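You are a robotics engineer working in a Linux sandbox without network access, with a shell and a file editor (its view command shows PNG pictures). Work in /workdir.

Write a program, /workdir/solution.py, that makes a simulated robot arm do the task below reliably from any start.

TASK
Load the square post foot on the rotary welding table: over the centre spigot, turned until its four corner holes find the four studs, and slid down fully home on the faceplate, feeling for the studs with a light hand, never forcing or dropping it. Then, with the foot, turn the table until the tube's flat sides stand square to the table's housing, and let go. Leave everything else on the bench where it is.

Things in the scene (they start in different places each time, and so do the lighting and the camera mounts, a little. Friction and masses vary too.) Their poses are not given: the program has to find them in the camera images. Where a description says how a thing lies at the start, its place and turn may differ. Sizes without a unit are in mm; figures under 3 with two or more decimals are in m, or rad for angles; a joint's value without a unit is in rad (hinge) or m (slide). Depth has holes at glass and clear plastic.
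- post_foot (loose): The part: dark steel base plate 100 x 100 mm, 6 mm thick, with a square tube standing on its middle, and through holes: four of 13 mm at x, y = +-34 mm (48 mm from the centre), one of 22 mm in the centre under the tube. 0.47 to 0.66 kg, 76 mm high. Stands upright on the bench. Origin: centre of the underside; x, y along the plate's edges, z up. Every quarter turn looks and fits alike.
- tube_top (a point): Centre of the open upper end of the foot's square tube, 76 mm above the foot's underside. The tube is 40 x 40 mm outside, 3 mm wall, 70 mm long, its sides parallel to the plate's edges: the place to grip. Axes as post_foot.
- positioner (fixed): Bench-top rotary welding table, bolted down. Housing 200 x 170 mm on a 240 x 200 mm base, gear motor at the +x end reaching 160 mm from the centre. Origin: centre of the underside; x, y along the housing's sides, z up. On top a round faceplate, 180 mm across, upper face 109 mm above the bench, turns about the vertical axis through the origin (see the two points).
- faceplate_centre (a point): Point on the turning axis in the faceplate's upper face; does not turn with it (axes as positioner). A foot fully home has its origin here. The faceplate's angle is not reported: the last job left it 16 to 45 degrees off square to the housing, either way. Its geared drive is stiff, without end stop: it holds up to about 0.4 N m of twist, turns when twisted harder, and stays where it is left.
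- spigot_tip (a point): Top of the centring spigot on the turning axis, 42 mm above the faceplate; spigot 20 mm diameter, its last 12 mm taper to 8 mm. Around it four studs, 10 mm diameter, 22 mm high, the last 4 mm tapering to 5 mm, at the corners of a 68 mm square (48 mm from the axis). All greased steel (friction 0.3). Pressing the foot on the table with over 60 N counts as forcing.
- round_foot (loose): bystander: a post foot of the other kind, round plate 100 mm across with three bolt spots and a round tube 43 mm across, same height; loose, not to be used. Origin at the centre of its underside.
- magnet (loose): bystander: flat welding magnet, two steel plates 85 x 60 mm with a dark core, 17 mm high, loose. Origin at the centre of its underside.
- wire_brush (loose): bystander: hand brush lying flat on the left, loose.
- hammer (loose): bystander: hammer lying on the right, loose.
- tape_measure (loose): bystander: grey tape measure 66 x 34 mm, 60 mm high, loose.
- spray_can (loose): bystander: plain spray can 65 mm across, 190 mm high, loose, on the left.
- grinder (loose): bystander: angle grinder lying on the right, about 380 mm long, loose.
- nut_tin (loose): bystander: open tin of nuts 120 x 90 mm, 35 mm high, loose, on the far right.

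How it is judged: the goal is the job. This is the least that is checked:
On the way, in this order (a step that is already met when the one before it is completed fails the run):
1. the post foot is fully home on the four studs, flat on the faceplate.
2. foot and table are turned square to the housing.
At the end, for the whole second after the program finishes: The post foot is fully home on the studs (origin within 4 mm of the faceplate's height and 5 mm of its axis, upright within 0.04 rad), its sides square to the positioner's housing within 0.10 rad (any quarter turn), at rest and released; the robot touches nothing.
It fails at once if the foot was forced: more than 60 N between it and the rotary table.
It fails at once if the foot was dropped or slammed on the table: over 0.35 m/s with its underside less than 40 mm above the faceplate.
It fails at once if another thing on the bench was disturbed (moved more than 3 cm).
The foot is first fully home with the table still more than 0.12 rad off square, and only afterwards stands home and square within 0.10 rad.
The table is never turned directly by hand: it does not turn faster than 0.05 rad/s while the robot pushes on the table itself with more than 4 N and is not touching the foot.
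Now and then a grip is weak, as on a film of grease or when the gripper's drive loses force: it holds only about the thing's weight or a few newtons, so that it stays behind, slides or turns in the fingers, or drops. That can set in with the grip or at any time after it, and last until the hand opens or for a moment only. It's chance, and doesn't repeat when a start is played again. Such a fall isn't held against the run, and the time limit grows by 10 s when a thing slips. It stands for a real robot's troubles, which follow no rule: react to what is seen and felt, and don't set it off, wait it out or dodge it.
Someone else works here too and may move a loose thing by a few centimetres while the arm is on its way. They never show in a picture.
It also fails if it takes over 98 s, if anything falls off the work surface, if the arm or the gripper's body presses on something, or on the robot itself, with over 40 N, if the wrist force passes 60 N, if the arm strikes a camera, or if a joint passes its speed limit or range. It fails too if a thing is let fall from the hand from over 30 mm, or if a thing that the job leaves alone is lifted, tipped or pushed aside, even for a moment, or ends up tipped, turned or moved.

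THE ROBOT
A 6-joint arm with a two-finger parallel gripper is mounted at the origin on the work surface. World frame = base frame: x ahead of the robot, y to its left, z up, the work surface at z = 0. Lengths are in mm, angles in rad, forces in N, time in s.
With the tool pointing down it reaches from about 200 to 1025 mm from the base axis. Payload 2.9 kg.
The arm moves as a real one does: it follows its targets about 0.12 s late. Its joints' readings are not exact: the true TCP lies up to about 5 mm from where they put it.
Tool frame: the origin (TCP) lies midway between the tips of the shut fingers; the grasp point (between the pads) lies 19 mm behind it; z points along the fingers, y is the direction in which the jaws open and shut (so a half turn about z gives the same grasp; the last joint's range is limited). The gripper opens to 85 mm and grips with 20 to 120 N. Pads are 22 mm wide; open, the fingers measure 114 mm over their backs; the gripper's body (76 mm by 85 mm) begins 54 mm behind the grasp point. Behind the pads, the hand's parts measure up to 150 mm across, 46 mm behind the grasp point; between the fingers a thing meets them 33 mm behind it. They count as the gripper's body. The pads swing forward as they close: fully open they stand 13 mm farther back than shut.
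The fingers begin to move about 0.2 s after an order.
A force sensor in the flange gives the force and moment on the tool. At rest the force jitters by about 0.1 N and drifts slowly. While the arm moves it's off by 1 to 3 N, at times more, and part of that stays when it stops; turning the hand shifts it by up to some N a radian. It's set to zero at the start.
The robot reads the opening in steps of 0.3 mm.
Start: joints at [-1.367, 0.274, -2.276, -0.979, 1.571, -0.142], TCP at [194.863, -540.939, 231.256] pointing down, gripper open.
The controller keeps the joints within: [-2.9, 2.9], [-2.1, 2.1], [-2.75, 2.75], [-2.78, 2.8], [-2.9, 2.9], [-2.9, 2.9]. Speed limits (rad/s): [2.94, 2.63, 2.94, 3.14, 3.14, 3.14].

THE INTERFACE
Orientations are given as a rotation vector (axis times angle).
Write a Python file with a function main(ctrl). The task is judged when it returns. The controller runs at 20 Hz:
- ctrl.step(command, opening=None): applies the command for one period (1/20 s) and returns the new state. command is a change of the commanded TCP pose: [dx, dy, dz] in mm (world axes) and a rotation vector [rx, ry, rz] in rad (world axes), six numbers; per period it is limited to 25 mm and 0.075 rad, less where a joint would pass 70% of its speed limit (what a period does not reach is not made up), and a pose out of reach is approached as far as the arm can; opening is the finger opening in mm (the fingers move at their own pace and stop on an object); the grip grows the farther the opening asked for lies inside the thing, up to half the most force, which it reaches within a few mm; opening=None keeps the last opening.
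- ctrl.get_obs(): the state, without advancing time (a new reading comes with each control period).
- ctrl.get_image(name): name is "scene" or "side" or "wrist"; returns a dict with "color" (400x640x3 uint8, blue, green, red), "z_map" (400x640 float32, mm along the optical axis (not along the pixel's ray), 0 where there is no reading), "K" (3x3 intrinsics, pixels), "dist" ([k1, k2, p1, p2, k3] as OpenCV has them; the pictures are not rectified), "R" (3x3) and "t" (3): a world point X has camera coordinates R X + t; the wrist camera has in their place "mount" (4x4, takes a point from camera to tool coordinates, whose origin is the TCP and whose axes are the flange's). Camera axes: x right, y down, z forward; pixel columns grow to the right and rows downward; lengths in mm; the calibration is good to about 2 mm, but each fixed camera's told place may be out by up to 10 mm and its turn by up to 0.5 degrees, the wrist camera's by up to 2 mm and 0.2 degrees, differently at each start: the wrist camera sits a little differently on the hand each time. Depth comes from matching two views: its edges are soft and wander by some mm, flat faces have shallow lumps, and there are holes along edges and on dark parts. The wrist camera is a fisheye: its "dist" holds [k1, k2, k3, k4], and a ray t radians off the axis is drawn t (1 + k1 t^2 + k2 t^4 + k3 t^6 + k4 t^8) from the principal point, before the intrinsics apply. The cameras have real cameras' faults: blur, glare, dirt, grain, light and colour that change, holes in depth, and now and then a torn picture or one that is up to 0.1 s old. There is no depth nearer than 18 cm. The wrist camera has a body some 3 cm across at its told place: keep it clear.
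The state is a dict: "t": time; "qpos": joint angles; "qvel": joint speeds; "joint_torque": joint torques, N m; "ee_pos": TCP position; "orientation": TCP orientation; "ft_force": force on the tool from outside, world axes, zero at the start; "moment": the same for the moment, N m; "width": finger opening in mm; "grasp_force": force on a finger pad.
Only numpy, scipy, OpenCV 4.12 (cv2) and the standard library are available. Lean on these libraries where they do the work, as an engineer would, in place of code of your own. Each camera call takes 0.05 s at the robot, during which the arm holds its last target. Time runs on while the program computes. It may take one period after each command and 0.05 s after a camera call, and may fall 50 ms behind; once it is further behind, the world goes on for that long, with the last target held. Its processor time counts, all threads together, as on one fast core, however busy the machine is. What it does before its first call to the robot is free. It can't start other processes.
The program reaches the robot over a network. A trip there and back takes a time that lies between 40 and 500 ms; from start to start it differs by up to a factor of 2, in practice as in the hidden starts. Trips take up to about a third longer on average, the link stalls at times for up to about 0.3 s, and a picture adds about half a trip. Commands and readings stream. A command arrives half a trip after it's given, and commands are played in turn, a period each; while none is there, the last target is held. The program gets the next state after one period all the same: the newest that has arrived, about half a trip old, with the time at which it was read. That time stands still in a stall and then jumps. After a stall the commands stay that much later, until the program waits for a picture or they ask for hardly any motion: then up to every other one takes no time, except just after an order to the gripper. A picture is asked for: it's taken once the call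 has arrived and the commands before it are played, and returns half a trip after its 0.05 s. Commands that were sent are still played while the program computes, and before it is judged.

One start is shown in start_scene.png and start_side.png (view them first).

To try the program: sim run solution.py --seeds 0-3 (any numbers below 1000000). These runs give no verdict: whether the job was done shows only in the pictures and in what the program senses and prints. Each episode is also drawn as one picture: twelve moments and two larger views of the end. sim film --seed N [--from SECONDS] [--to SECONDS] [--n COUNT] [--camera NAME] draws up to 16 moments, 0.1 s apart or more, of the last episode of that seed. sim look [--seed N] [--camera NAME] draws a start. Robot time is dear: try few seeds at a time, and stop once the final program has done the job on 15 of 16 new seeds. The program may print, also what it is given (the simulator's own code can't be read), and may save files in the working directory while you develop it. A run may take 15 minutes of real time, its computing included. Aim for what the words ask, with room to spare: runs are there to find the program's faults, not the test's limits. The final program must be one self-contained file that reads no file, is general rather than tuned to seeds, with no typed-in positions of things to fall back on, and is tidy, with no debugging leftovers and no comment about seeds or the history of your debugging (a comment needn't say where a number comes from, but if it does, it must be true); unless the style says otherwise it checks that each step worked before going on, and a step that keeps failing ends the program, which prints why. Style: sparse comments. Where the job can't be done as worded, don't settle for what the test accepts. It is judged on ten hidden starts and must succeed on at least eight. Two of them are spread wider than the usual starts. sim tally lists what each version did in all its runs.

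```bash
cd /workdir; ls -la; sim --help; nproc; python3 -c "import numpy, scipy, cv2; print(numpy.__version__, scipy.__version__, cv2.__version__)"
```

View /workdir/start_scene.png

View /workdir/start_side.png

```text
total 804
drwxr-xr-x  3 agent agent   4096 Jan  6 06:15 .
drwxr-xr-x 23 root  root    4096 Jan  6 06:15 ..
drwxr-xr-x  2 agent agent   4096 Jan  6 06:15 pics
-rw-r--r--  1 agent agent 353861 Jan  1  1970 start_scene.png
-rw-r--r--  1 agent agent 451452 Jan  1  1970 start_side.png
usage: sim [-h] {run,look,film,tally} ...

positional arguments:
  {run,look,film,tally}

options:
  -h, --help            show this help message and exit
4
2.3.5 1.16.1 4.12.0
```

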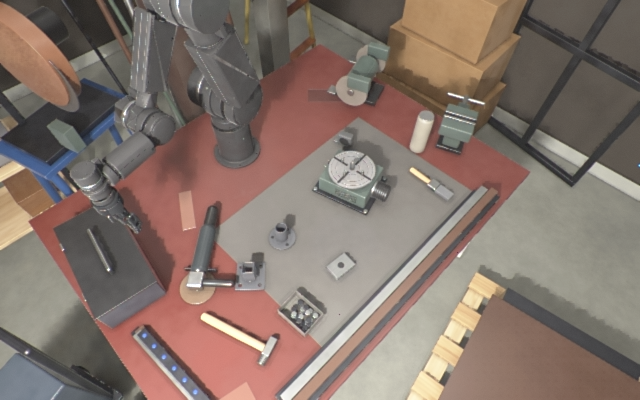

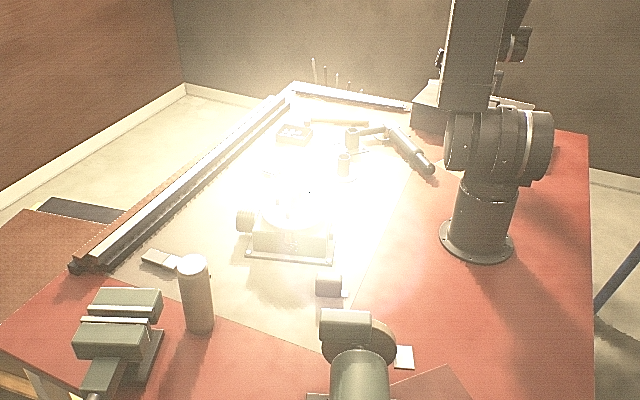

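```bash
cd /workdir; sim run -h; sim look -h; sim film -h; sim tally -h; ls pics; python3 -c "import matplotlib; print('mpl')"
```

```text
usage: sim run [-h] [--seeds SEEDS] [--film] program

positional arguments:
  program

options:
  -h, --help     show this help message and exit
  --seeds SEEDS
  --film
usage: sim look [-h] [--seed SEED] [--camera CAMERA]

options:
  -h, --help       show this help message and exit
  --seed SEED
  --camera CAMERA
usage: sim film [-h] [--seed SEED] [--from START] [--to STOP] [--n N]
                [--camera CAMERA]

options:
  -h, --help       show this help message and exit
  --seed SEED
  --from START
  --to STOP
  --n N
  --camera CAMERA
usage: sim tally [-h] [program]

positional arguments:
  program

options:
  -h, --help  show this help message and exit
Traceback (most recent call last):
  File "<string>", line 1, in <module>
    import matplotlib; print('mpl')
    ^^^^^^^^^^^^^^^^^
ModuleNotFoundError: No module named 'matplotlib'
```

```bash
cd /workdir; mkdir -p d; cat > cap.py <<'E'
import numpy as np, pickle, time, os
def main(ctrl):
    o=ctrl.get_obs(); print(o)
    out={'obs':o}
    for n in ['scene','side','wrist']:
        out[n]=[]
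        for i in range(3):
            out[n].append(ctrl.get_image(n)); print(n, ctrl.get_obs()['t'])
        print({k:v for k,v in out[n][0].items() if k not in('color','z_map')})
    k=len([f for f in os.listdir('d') if f.startswith('cap')])
    pickle.dump(out,open('d/cap%d_%d.pkl'%(k,os.getpid()),'wb'))
E
sim run cap.py --seeds 0-3; ls d pics
```

```text
seed 0: ran (3.67 s, 0.13 s of it while the program computed)
  peaks (forces smoothed over 0.04 s; joint_speed as a share of its limit): {'wrist_N': 0.02, 'joint_speed': 0.0}
  printed:
    {'t': 0.0, 'qpos': array([-1.36730162,  0.27429259, -2.27618712, -0.97846851,  1.57079986,
           -0.14230381]), 'qvel': array([ 5.67267633e-04, -2.74575842e-04, -7.41168852e-04, -2.03089709e-05,
           -7.11953214e-04,  1.69546373e-04]), 'joint_torque': array([ 2.22341031e-03, -3.97748744e+01,  2.77240168e+01, -8.57595953e+00,
            2.18381265e-04,  1.86397602e-03]), 'ee_pos': array([ 194.78872401, -540.58590226,  230.79281712]), 'orientation': array([-2.56981142e+00,  1.80566507e+00,  1.38586554e-03]), 'ft_force': array([0., 0., 0.]), 'moment': array([-7.47873384e-05, -1.05228174e-03,  6.36536170e-04]), 'grasp_force': 0.0, 'width': 85.33999999999999}
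    scene 0.225
    scene 0.5167
    scene 0.825
    {'K': array([[393.54,   0.  , 316.42],
           [  0.  , 393.06, 202.01],
           [  0.  ,   0.  ,   1.  ]]), 'dist': array([-0.05248,  0.06424,  0.00052,  0.00041, -0.0226 ]), 'R': array([[ 0.72611703,  0.68756908,  0.00167927],
           [ 0.58005767, -0.6112631 , -0.53841482],
           [-0.36917091,  0.39192624, -0.84267827]]), 't': array([-367.94760048, -216.30172154, 1707.32510909])}
    side 1.075
    side 1.3
    side 1.525
    {'K': array([[487.3,   0. , 311.8],
           [  0. , 487.3, 169.8],
           [  0. ,   0. ,   1. ]]), 'dist': array([ 0.16, -0.22,  0.  ,  0.  ,  0.  ]), 'R': array([[-0.9115127 , -0.41088939,  0.01773406],
           [-0.24086257,  0.49838205, -0.83282685],
           [ 0.33336138, -0.76340372, -0.55324945]]), 't': array([ 460.90481115,  205.69895391, 1395.1180179 ])}
    wrist 1.8083
    wrist 2.0333
    wrist 2.2833
    {'K': array([[298.976,   0.   , 319.936],
           [  0.   , 299.072, 192.492],
           [  0.   ,   0.   ,   1.   ]]), 'dist': array([-0.02246, -0.0009 ,  0.0005 , -0.00083]), 'mount': array([[-5.16615425e-04, -9.53776794e-01, -3.00515491e-01,
             7.73402035e+01],
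           [ 9.99999848e-01, -5.50871406e-04,  2.92597805e-05,
            -1.03838149e+01],
           [-1.93452691e-04, -3.00515430e-01,  9.53776933e-01,
            -1.43453822e+02],
           [ 0.00000000e+00,  0.00000000e+00,  0.00000000e+00,
             1.00000000e+00]])}
seed 1: ran (3.23 s)
  peaks (forces smoothed over 0.04 s; joint_speed as a share of its limit): {'wrist_N': 0.02, 'joint_speed': 0.0}
  printed:
    {'t': 0.0, 'qpos': array([-1.36729965,  0.2742944 , -2.27618986, -0.97847047,  1.57080042,
           -0.1422986 ]), 'qvel': array([-2.30310423e-05,  1.41543555e-04, -6.15268321e-04,  2.99433301e-04,
            9.30663742e-04,  9.14367742e-04]), 'joint_torque': array([ 3.64790793e-03, -3.97834884e+01,  2.77272680e+01, -8.57498399e+00,
            7.47730410e-03,  5.35360560e-03]), 'ee_pos': array([ 194.78967414, -540.58433875,  230.79104019]), 'orientation': array([-2.56980671e+00,  1.80566798e+00,  1.38823470e-03]), 'ft_force': array([0., 0., 0.]), 'moment': array([0.01219654, 0.00813056, 0.00459579]), 'grasp_force': 0.0, 'width': 85.33999999999999}
    scene 0.1583
    scene 0.3417
    scene 0.6
    {'K': array([[393.54,   0.  , 316.42],
           [  0.  , 393.06, 202.01],
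           [  0.  ,   0.  ,   1.  ]]), 'dist': array([-0.05248,  0.06424,  0.00052,  0.00041, -0.0226 ]), 'R': array([[ 0.7372287 ,  0.67559678,  0.00792649],
           [ 0.56386883, -0.60876045, -0.5580884 ],
           [-0.37221739,  0.41590828, -0.82974364]]), 't': array([-383.46664317, -210.77315747, 1681.56598822])}
    side 0.8083
    side 1.0167
    side 1.225
    {'K': array([[487.3,   0. , 311.8],
           [  0. , 487.3, 169.8],
           [  0. ,   0. ,   1. ]]), 'dist': array([ 0.16, -0.22,  0.  ,  0.  ,  0.  ]), 'R': array([[-0.9225698 , -0.38546203, -0.01685186],
           [-0.20131982,  0.51818206, -0.83123864],
           [ 0.32914326, -0.76348306, -0.55566027]]), 't': array([ 469.32028666,  186.3353102 , 1416.48996072])}
    wrist 1.4417
    wrist 1.6667
    wrist 1.8833
    {'K': array([[298.976,   0.   , 319.936],
           [  0.   , 299.072, 192.492],
           [  0.   ,   0.   ,   1.   ]]), 'dist': array([-0.02246, -0.0009 ,  0.0005 , -0.00083]), 'mount': array([[-5.16615425e-04, -9.53776794e-01, -3.00515491e-01,
             7.73399862e+01],
           [ 9.99999848e-01, -5.50871406e-04,  2.92597805e-05,
            -1.03820343e+01],
           [-1.93452691e-04, -3.00515430e-01,  9.53776933e-01,
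            -1.43453175e+02],
           [ 0.00000000e+00,  0.00000000e+00,  0.00000000e+00,
             1.00000000e+00]])}
seed 2: ran (3.43 s)
  peaks (forces smoothed over 0.04 s; joint_speed as a share of its limit): {'wrist_N': 0.02, 'joint_speed': 0.0}
  printed:
    {'t': 0.0, 'qpos': array([-1.367297  ,  0.27429447, -2.2761886 , -0.97846869,  1.57079827,
           -0.14229702]), 'qvel': array([-0.00012948, -0.00039141,  0.0006565 ,  0.00064295,  0.00051705,
           -0.00045813]), 'joint_torque': array([ 2.24700860e-03, -3.97892787e+01,  2.77237600e+01, -8.57609048e+00,
            8.14436210e-04, -5.49543082e-03]), 'ee_pos': array([ 194.79068433, -540.58417886,  230.79113808]), 'orientation': array([-2.56980864e+00,  1.80566727e+00,  1.39120407e-03]), 'ft_force': array([0., 0., 0.]), 'moment': array([-0.00018723,  0.00177189,  0.00133617]), 'grasp_force': 0.0, 'width': 85.33999999999999}
    scene 0.2333
    scene 0.4667
    scene 0.7167
    {'K': array([[393.54,   0.  , 316.42],
           [  0.  , 393.06, 202.01],
           [  0.  ,   0.  ,   1.  ]]), 'dist': array([-0.05248,  0.06424,  0.00052,  0.00041, -0.0226 ]), 'R': array([[ 0.72514767,  0.68852719, -0.00954847],
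           [ 0.57803839, -0.61620095, -0.53494673],
           [-0.37420915,  0.38239599, -0.84483183]]), 't': array([-371.28153919, -235.90616606, 1697.88747728])}
    side 0.95
    side 1.1833
    side 1.4167
    {'K': array([[487.3,   0. , 311.8],
           [  0. , 487.3, 169.8],
           [  0. ,   0. ,   1. ]]), 'dist': array([ 0.16, -0.22,  0.  ,  0.  ,  0.  ]), 'R': array([[-9.11912735e-01, -4.10384165e-01, -2.05890422e-05],
           [-2.28973010e-01,  5.08841489e-01, -8.29850408e-01],
           [ 3.40567943e-01, -7.56746441e-01, -5.57985931e-01]]), 't': array([ 482.57755414,  210.81168162, 1429.06334871])}
    wrist 1.6083
    wrist 1.8583
    wrist 2.075
    {'K': array([[298.976,   0.   , 319.936],
           [  0.   , 299.072, 192.492],
           [  0.   ,   0.   ,   1.   ]]), 'dist': array([-0.02246, -0.0009 ,  0.0005 , -0.00083]), 'mount': array([[-5.16615425e-04, -9.53776794e-01, -3.00515491e-01,
             7.73416823e+01],
           [ 9.99999848e-01, -5.50871406e-04,  2.92597805e-05,
            -1.03814413e+01],
           [-1.93452691e-04, -3.00515430e-01,  9.53776933e-01,
            -1.43451629e+02],
           [ 0.00000000e+00,  0.00000000e+00,  0.00000000e+00,
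             1.00000000e+00]])}
seed 3: ran (4.28 s)
  peaks (forces smoothed over 0.04 s; joint_speed as a share of its limit): {'wrist_N': 0.02, 'joint_speed': 0.0}
  printed:
    {'t': 0.0, 'qpos': array([-1.36729891,  0.27429411, -2.27619056, -0.97846891,  1.57080307,
           -0.14229964]), 'qvel': array([-0.00027006,  0.00041757,  0.00020709,  0.00081287, -0.00016882,
           -0.00025767]), 'joint_torque': array([-3.25097254e-03, -3.97990072e+01,  2.77222802e+01, -8.56872078e+00,
            3.91424690e-03, -1.70562640e-03]), 'ee_pos': array([ 194.79052234, -540.58338816,  230.79051861]), 'orientation': array([-2.56980564e+00,  1.80566381e+00,  1.38763036e-03]), 'ft_force': array([0., 0., 0.]), 'moment': array([-0.00960166,  0.00150388,  0.00731959]), 'grasp_force': 0.0, 'width': 85.33999999999999}
    scene 0.2417
    scene 0.525
    scene 0.8667
    {'K': array([[393.54,   0.  , 316.42],
           [  0.  , 393.06, 202.01],
           [  0.  ,   0.  ,   1.  ]]), 'dist': array([-0.05248,  0.06424,  0.00052,  0.00041, -0.0226 ]), 'R': array([[ 0.72197246,  0.69191305, -0.00347865],
           [ 0.58324163, -0.61126948, -0.53495684],
           [-0.37227001,  0.38419521, -0.84487223]]), 't': array([-364.38579328, -247.00707866, 1703.99390977])}
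    side 1.225
    side 1.5333
    side 1.85
    {'K': array([[487.3,   0. , 311.8],
           [  0. , 487.3, 169.8],
           [  0. ,   0. ,   1. ]]), 'dist': array([ 0.16, -0.22,  0.  ,  0.  ,  0.  ]), 'R': array([[-0.91626751, -0.4004476 ,  0.00977645],
           [-0.2191819 ,  0.48078455, -0.84900266],
           [ 0.33528071, -0.78005637, -0.52829813]]), 't': array([ 448.57885707,  225.37165053, 1420.81299711])}
    wrist 2.1917
    wrist 2.5583
    wrist 2.875
    {'K': array([[298.976,   0.   , 319.936],
           [  0.   , 299.072, 192.492],
           [  0.   ,   0.   ,   1.   ]]), 'dist': array([-0.02246, -0.0009 ,  0.0005 , -0.00083]), 'mount': array([[-5.16615425e-04, -9.53776794e-01, -3.00515491e-01,
             7.73402720e+01],
           [ 9.99999848e-01, -5.50871406e-04,  2.92597805e-05,
            -1.03832334e+01],
           [-1.93452691e-04, -3.00515430e-01,  9.53776933e-01,
            -1.43453507e+02],
           [ 0.00000000e+00,  0.00000000e+00,  0.00000000e+00,
             1.00000000e+00]])}
4 run
d:
cap0_903.pkl
cap1_898.pkl
cap2_902.pkl
cap3_901.pkl

pics:
```

```bash
cd /workdir; cat > u.py <<'E'
import numpy as np, cv2, pickle, glob
from scipy.spatial.transform import Rotation as Rot
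def cloud(im):
    h,w=im['z_map'].shape
    uv=np.stack(np.meshgrid(np.arange(w),np.arange(h)),-1).reshape(-1,1,2).astype(np.float64)
    n=cv2.undistortPoints(uv,im['K'],im['dist']).reshape(h,w,2)
    P=np.dstack([n,np.ones((h,w))])*im['z_map'][...,None]
    return (P-im['t'])@im['R']
def hmap(im,res=2.5):
    P=cloud(im); ok=im['z_map']>0
    P=P[ok]; c=im['color'][ok]
    H=np.full((640,480),-50.); C=np.zeros((640,480,3),np.uint8)
    i=((800-P[:,1])/res).astype(int); j=((P[:,0]+100)/res).astype(int)
    k=(i>=0)&(i<640)&(j>=0)&(j<480)
    o=np.argsort(P[k,2]); H[i[k][o],j[k][o]]=P[k,2][o]; C[i[k][o],j[k][o]]=c[k][o]
    return H,C
def col(H,lo=-10,hi=160): return cv2.applyColorMap(np.clip((H-lo)/(hi-lo)*255,0,255).astype(np.uint8),cv2.COLORMAP_TURBO)
E
python3 -c "
from u import *
rows=[]
for f in sorted(glob.glob('d/cap*')):
    d=pickle.load(open(f,'rb'))
    im=d['scene'][0]; P=cloud(im); c=col(P[...,2]); c[im['z_map']==0]=0
    s=d['side'][0]; P=cloud(s); c2=col(P[...,2]); c2[s['z_map']==0]=0
    rows.append(np.hstack([im['color'],c,c2]))
cv2.imwrite('a.png',np.vstack(rows))
cv2.imwrite('b.png',np.hstack([d['wrist'][0]['color'],col(d['wrist'][0]['z_map'],0,600)]))
"
```

View /workdir/a.png

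View /workdir/b.png

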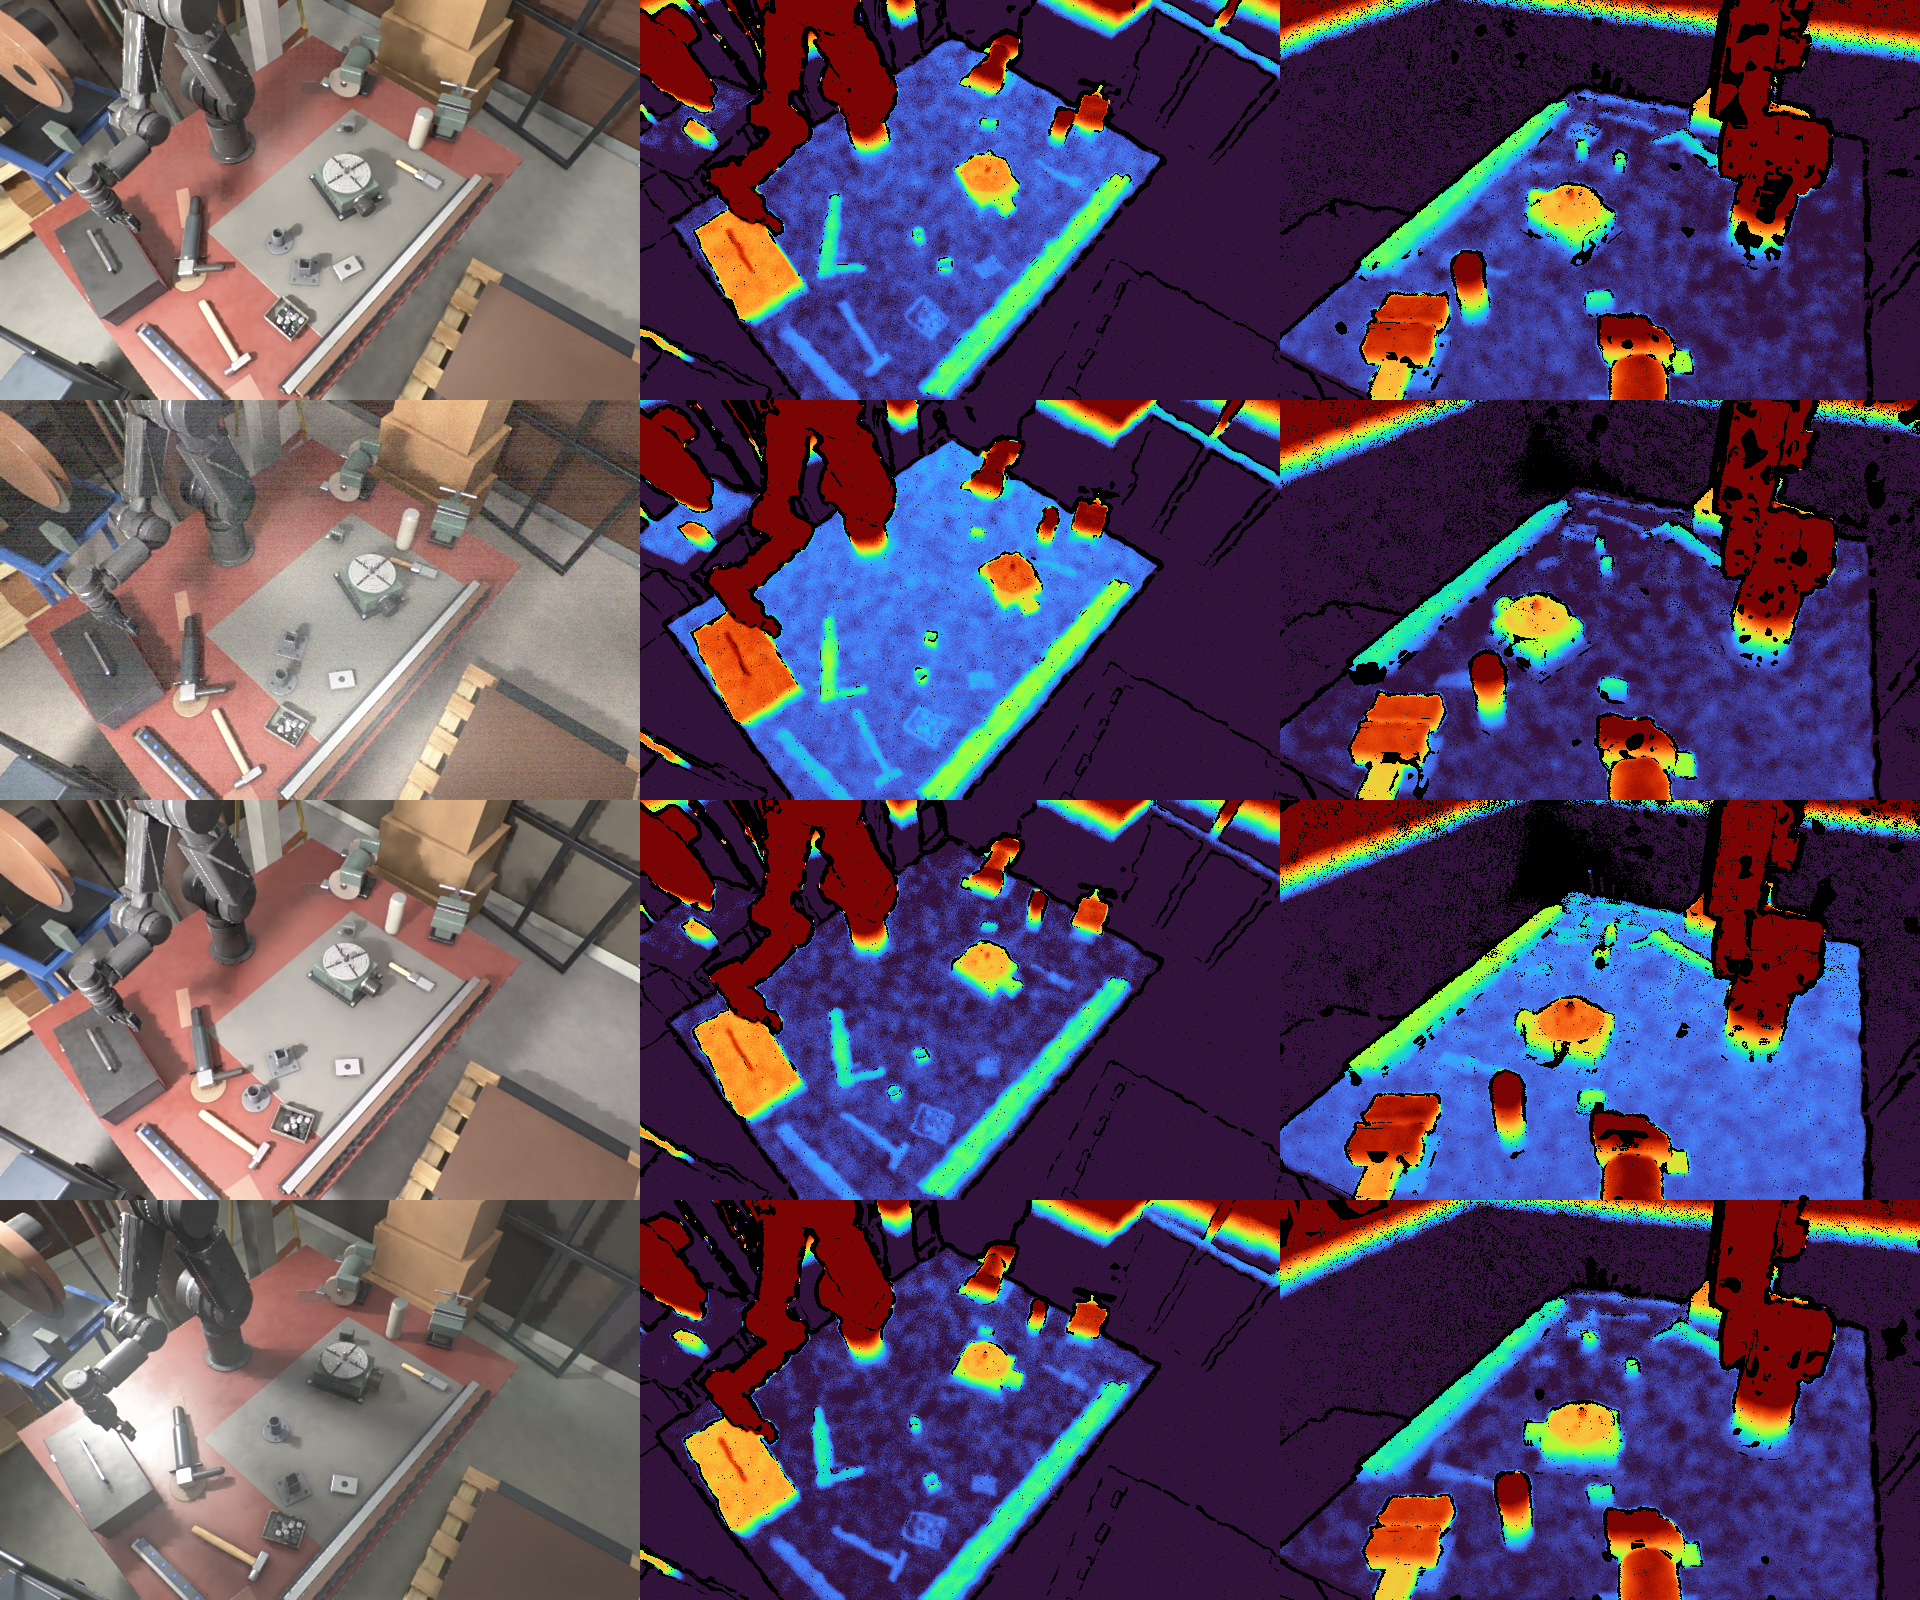

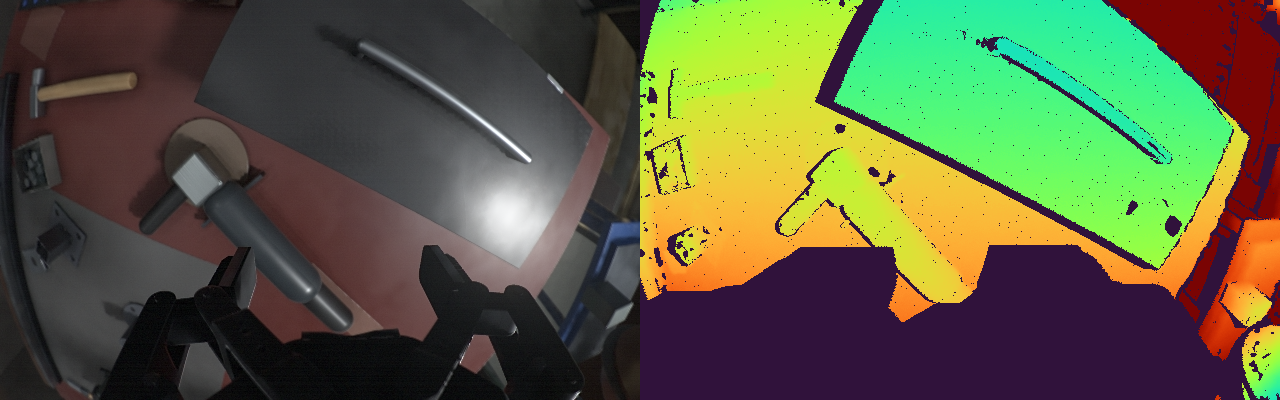

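```bash
cd /workdir; python3 -c "
from u import *
rows=[];r2=[]
for f in sorted(glob.glob('d/cap*')):
    d=pickle.load(open(f,'rb'))
    H,C=hmap(d['scene'][0]); c=col(H)
    for x in range(0,1100,200): cv2.line(c,(int((x+100)/2.5),0),(int((x+100)/2.5),639),(255,255,255)); cv2.putText(c,str(x),(int((x+100)/2.5),12),0,.4,(255,255,255))
    for y in range(-600,800,200): cv2.line(c,(0,int((800-y)/2.5)),(479,int((800-y)/2.5)),(255,255,255));cv2.putText(c,str(y),(0,int((800-y)/2.5)),0,.4,(255,255,255))
    rows.append(c); r2.append(C)
    for n in ['scene','side']: print(n,-d[n][0]['R'].T@d[n][0]['t'])
    print(np.std(d['scene'][0]['z_map'][220:240,320:340]-d['scene'][1]['z_map'][220:240,320:340]))
cv2.imwrite('a.png',np.vstack([np.hstack(rows),np.hstack(r2)]))
"
```

View /workdir/a.png

```text
scene [1040.96178676 -538.99354079 1304.68697684]
side [   1.64563744 1172.21106021  972.34933932]
126.66191
scene [1022.93525411 -548.37337822 1322.8835941 ]
side [   4.58730043 1151.90251757  934.98616843]
105.65124
scene [1041.48715377 -553.53090302 1306.25142898]
side [ -15.95557365 1179.59134114  937.56846801]
148.1317
scene [1027.45913572 -568.61875393 1280.67817979]
side [   4.26558989 1165.81562331  949.88521691]
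127.97434
```

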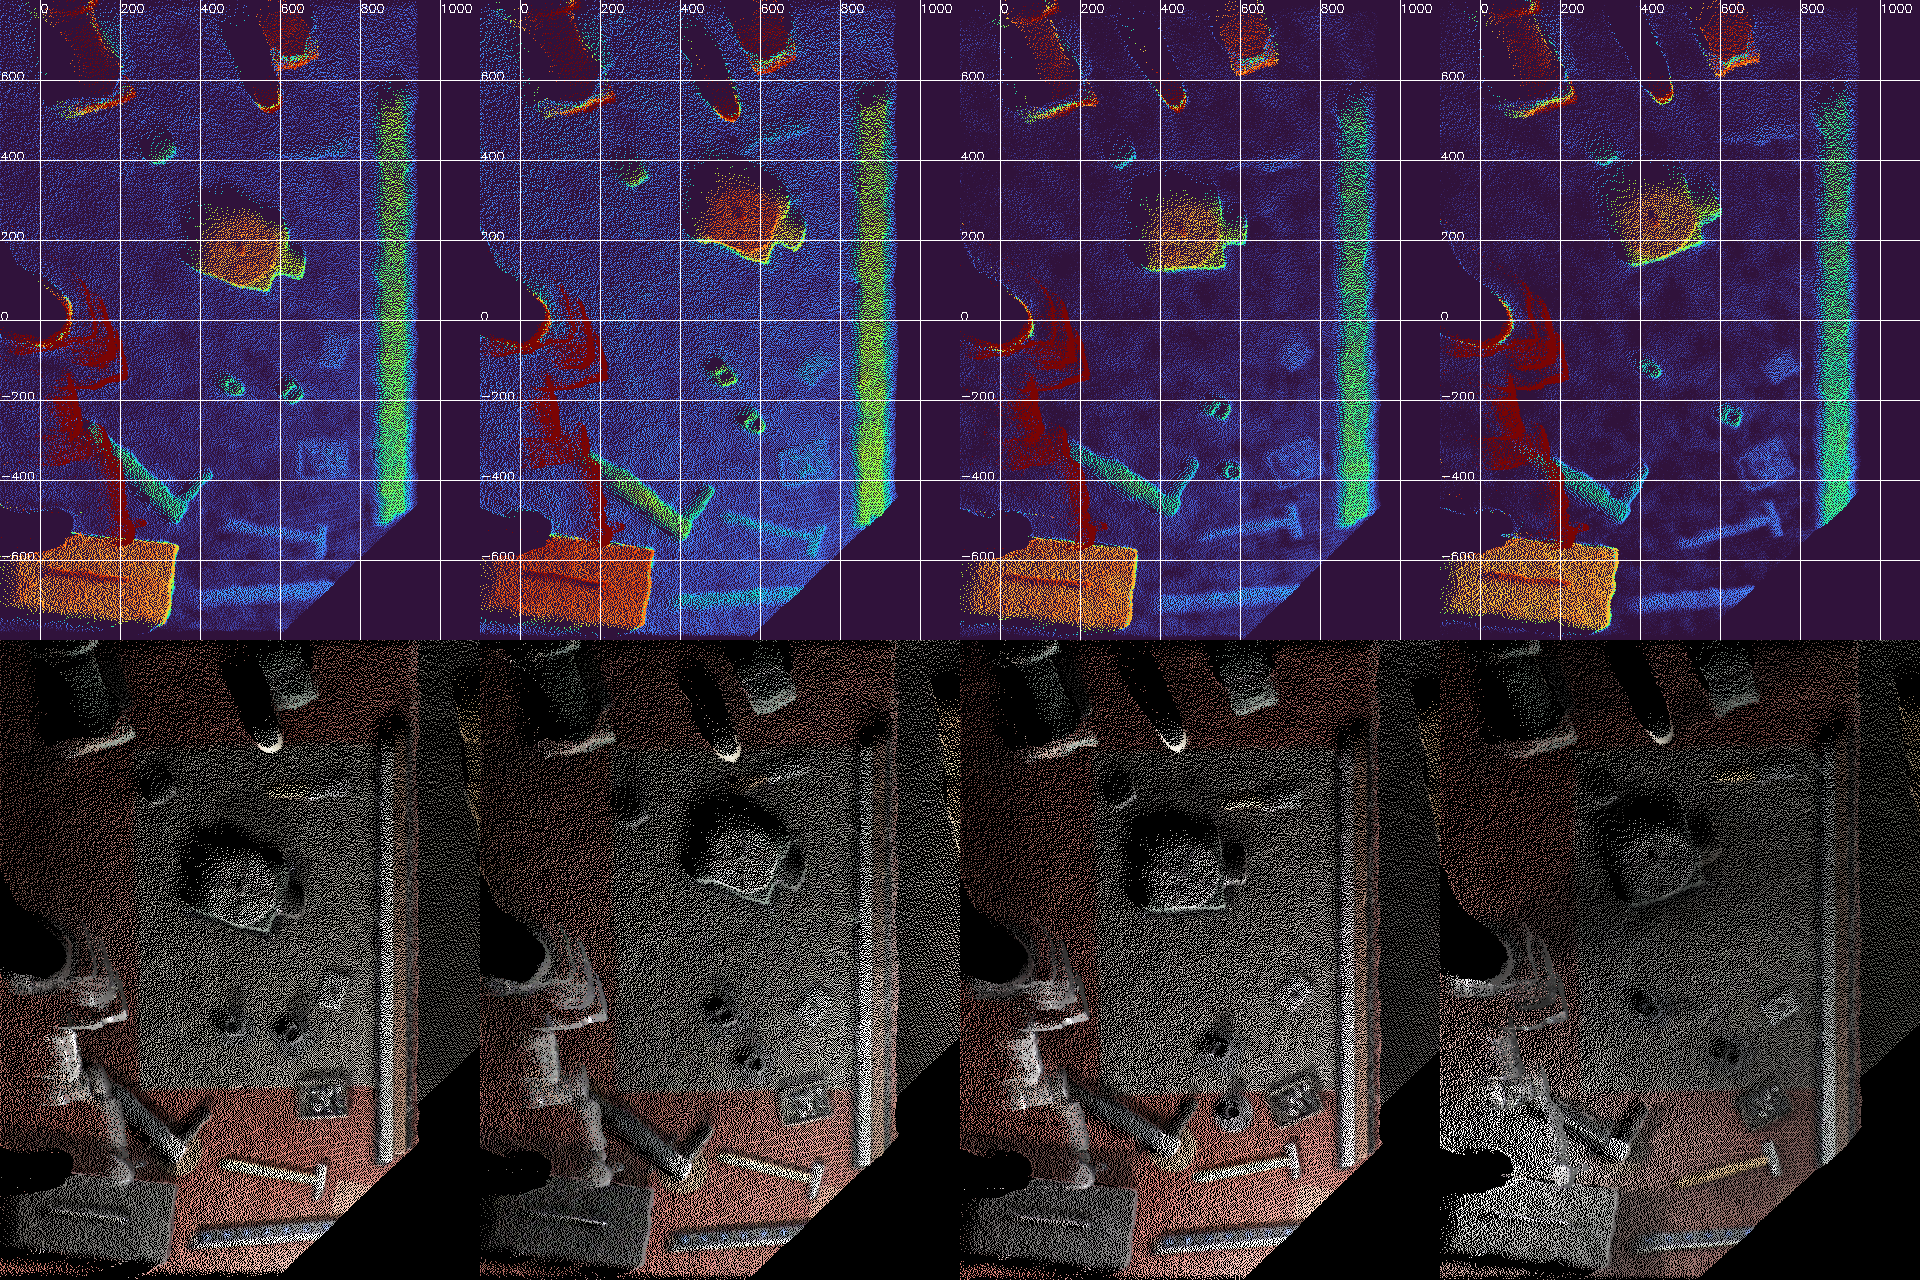

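```bash
cd /workdir; cat > survey.py <<'E'
import numpy as np, pickle, os, cv2
from scipy.spatial.transform import Rotation as Rot
from scipy import ndimage as ndi
def down(y): return Rot.from_euler('z',y)*Rot.from_euler('x',np.pi)
def cloud(im):
    h,w=im['z_map'].shape
    uv=np.stack(np.meshgrid(np.arange(w),np.arange(h)),-1).reshape(-1,1,2).astype(np.float64)
    n=cv2.undistortPoints(uv,im['K'],im['dist']).reshape(h,w,2)
    P=np.dstack([n,np.ones((h,w))])*im['z_map'][...,None]
    return (P-im['t'])@im['R']
def coarse(im):
    P=cloud(im)[im['z_map']>0]
    P=P[(P[:,0]>250)&(P[:,0]<800)&(abs(P[:,1])<480)]
    b=P[abs(P[:,2])<25]
    for s in (12,6,4):
        c=np.linalg.lstsq(np.c_[b[:,:2],np.ones(len(b))],b[:,2],rcond=None)[0]
        b=b[abs(b[:,2]-b[:,:2]@c[:2]-c[2])<s]
    P[:,2]-=P[:,:2]@c[:2]+c[2]
    t=P[(abs(P[:,2]-109)<10)&(P[:,1]>0)]; pos=np.median(t[:,:2],0)
    t=P[(P[:,2]>45)&(P[:,2]<90)&(P[:,1]<0)]
    ij=((t[:,:2]-[250,-480])/8).astype(int); G=np.zeros((80,130),bool); G[ij[:,0],ij[:,1]]=1
    L,n=ndi.label(ndi.binary_dilation(G)); l=L[ij[:,0],ij[:,1]]; out=[]
    for k in range(1,n+1):
        q=t[l==k]
        if len(q)>20 and np.ptp(q[:,:2],axis=0).max()<75 and np.percentile(q[:,2],90)>60: out.append(q[:,:2].mean(0))
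    return pos,out
def main(ctrl):
    log=[];pics=[]
    o=ctrl.get_obs(); S={'p':o['ee_pos'].copy(),'R':Rot.from_rotvec(o['orientation'])}
    def step(d):
        o=ctrl.step(d); log.append((S['p'].copy(),o)); return o
    def move(p,yaw,v=350):
        p0,R0=S['p'].copy(),S['R']; dr=(down(yaw)*R0.inv()).as_rotvec(); dp=np.array(p)-p0
        n=int(20*max(1.57*np.linalg.norm(dp)/v,1.57*np.linalg.norm(dr)/1.2,0.5))
        s=np.diff(0.5-0.5*np.cos(np.linspace(0,np.pi,n+1)))
        for k in s:
            S['p']=S['p']+dp*k; step(np.r_[dp*k,dr*k])
        S['R']=down(yaw)
        for i in range(8): step(np.zeros(6))
    def pic(tag):
        im=ctrl.get_image('wrist'); im['obs']=ctrl.get_obs(); im['tag']=tag; pics.append(im)
    sc=ctrl.get_image('scene'); pos,c=coarse(sc); print(pos,c)
    move(S['p']+[0,0,70],-1.225)
    def look(xy,z,yaw,tag,off=60):
        move([xy[0]-off*np.cos(yaw),xy[1]-off*np.sin(yaw),z],yaw); pic(tag)
    for xy in c[:2]:
        look(xy,240,-0.3,'foot'); look(xy,140,-0.3,'foot'); look(xy,110,-0.3,'foot',0); move(S['p']+[0,0,140],-0.3)
    look(pos,300,0.3,'pos'); look(pos,200,0.3,'pos'); pic('pos'); look(pos,200,0.3,'pos',0); look(pos,200,0.3+1.57,'pos'); look(pos,300,0.3+1.57,'pos')
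    pickle.dump(dict(scene=sc,pics=pics,log=log,pos=pos,c=c),open('d/sv_%d_%d.pkl'%tuple(pos),'wb'))
E
python3 -c "
from survey import *
import glob
for f in sorted(glob.glob('d/cap*')): print(coarse(pickle.load(open(f,'rb'))['scene'][0]))
"
sim run survey.py --seeds 0-3; ls d pics
```

```text
(array([511.07879024, 165.73094452]), [])
(array([563.99536358, 242.2537704 ]), [array([ 513.49391143, -143.40928769])])
(array([466.81706254, 203.3852619 ]), [])
(array([452.31719036, 234.27143817]), [array([ 429.77418059, -123.69958167])])
seed 0: ran (17.94 s, 0.47 s of it while the program computed)
  peaks (forces smoothed over 0.04 s; joint_speed as a share of its limit): {'wrist_N': 2.12, 'joint_speed': 0.46}
  printed:
    [563.99536358 242.2537704 ] [array([ 513.49391143, -143.40928769])]
seed 1: ran (17.18 s, 0.17 s of it while the program computed)
  peaks (forces smoothed over 0.04 s; joint_speed as a share of its limit): {'wrist_N': 2.41, 'joint_speed': 0.54}
  printed:
    [452.31719036 234.27143817] [array([ 429.77418059, -123.69958167])]
seed 2: ran (13.06 s, 0.22 s of it while the program computed)
  peaks (forces smoothed over 0.04 s; joint_speed as a share of its limit): {'wrist_N': 2.16, 'joint_speed': 0.41}
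  printed:
    [511.07879024 165.73094452] []
seed 3: ran (13.82 s, 0.25 s of it while the program computed)
  peaks (forces smoothed over 0.04 s; joint_speed as a share of its limit): {'wrist_N': 2.05, 'joint_speed': 0.45}
  printed:
    [466.81706254 203.3852619 ] []
seed 0 drawn, picture: /workdir/pics/film_8_0.png
seed 1 drawn, picture: /workdir/pics/film_8_1.png
seed 2 drawn, picture: /workdir/pics/film_8_2.png
seed 3 drawn, picture: /workdir/pics/film_8_3.png
4 run
d:
cap0_903.pkl
cap1_898.pkl
cap2_902.pkl
cap3_901.pkl
sv_452_234.pkl
sv_466_203.pkl
sv_511_165.pkl
sv_563_242.pkl

pics:
film_8_0.png
film_8_1.png
film_8_2.png
film_8_3.png
```

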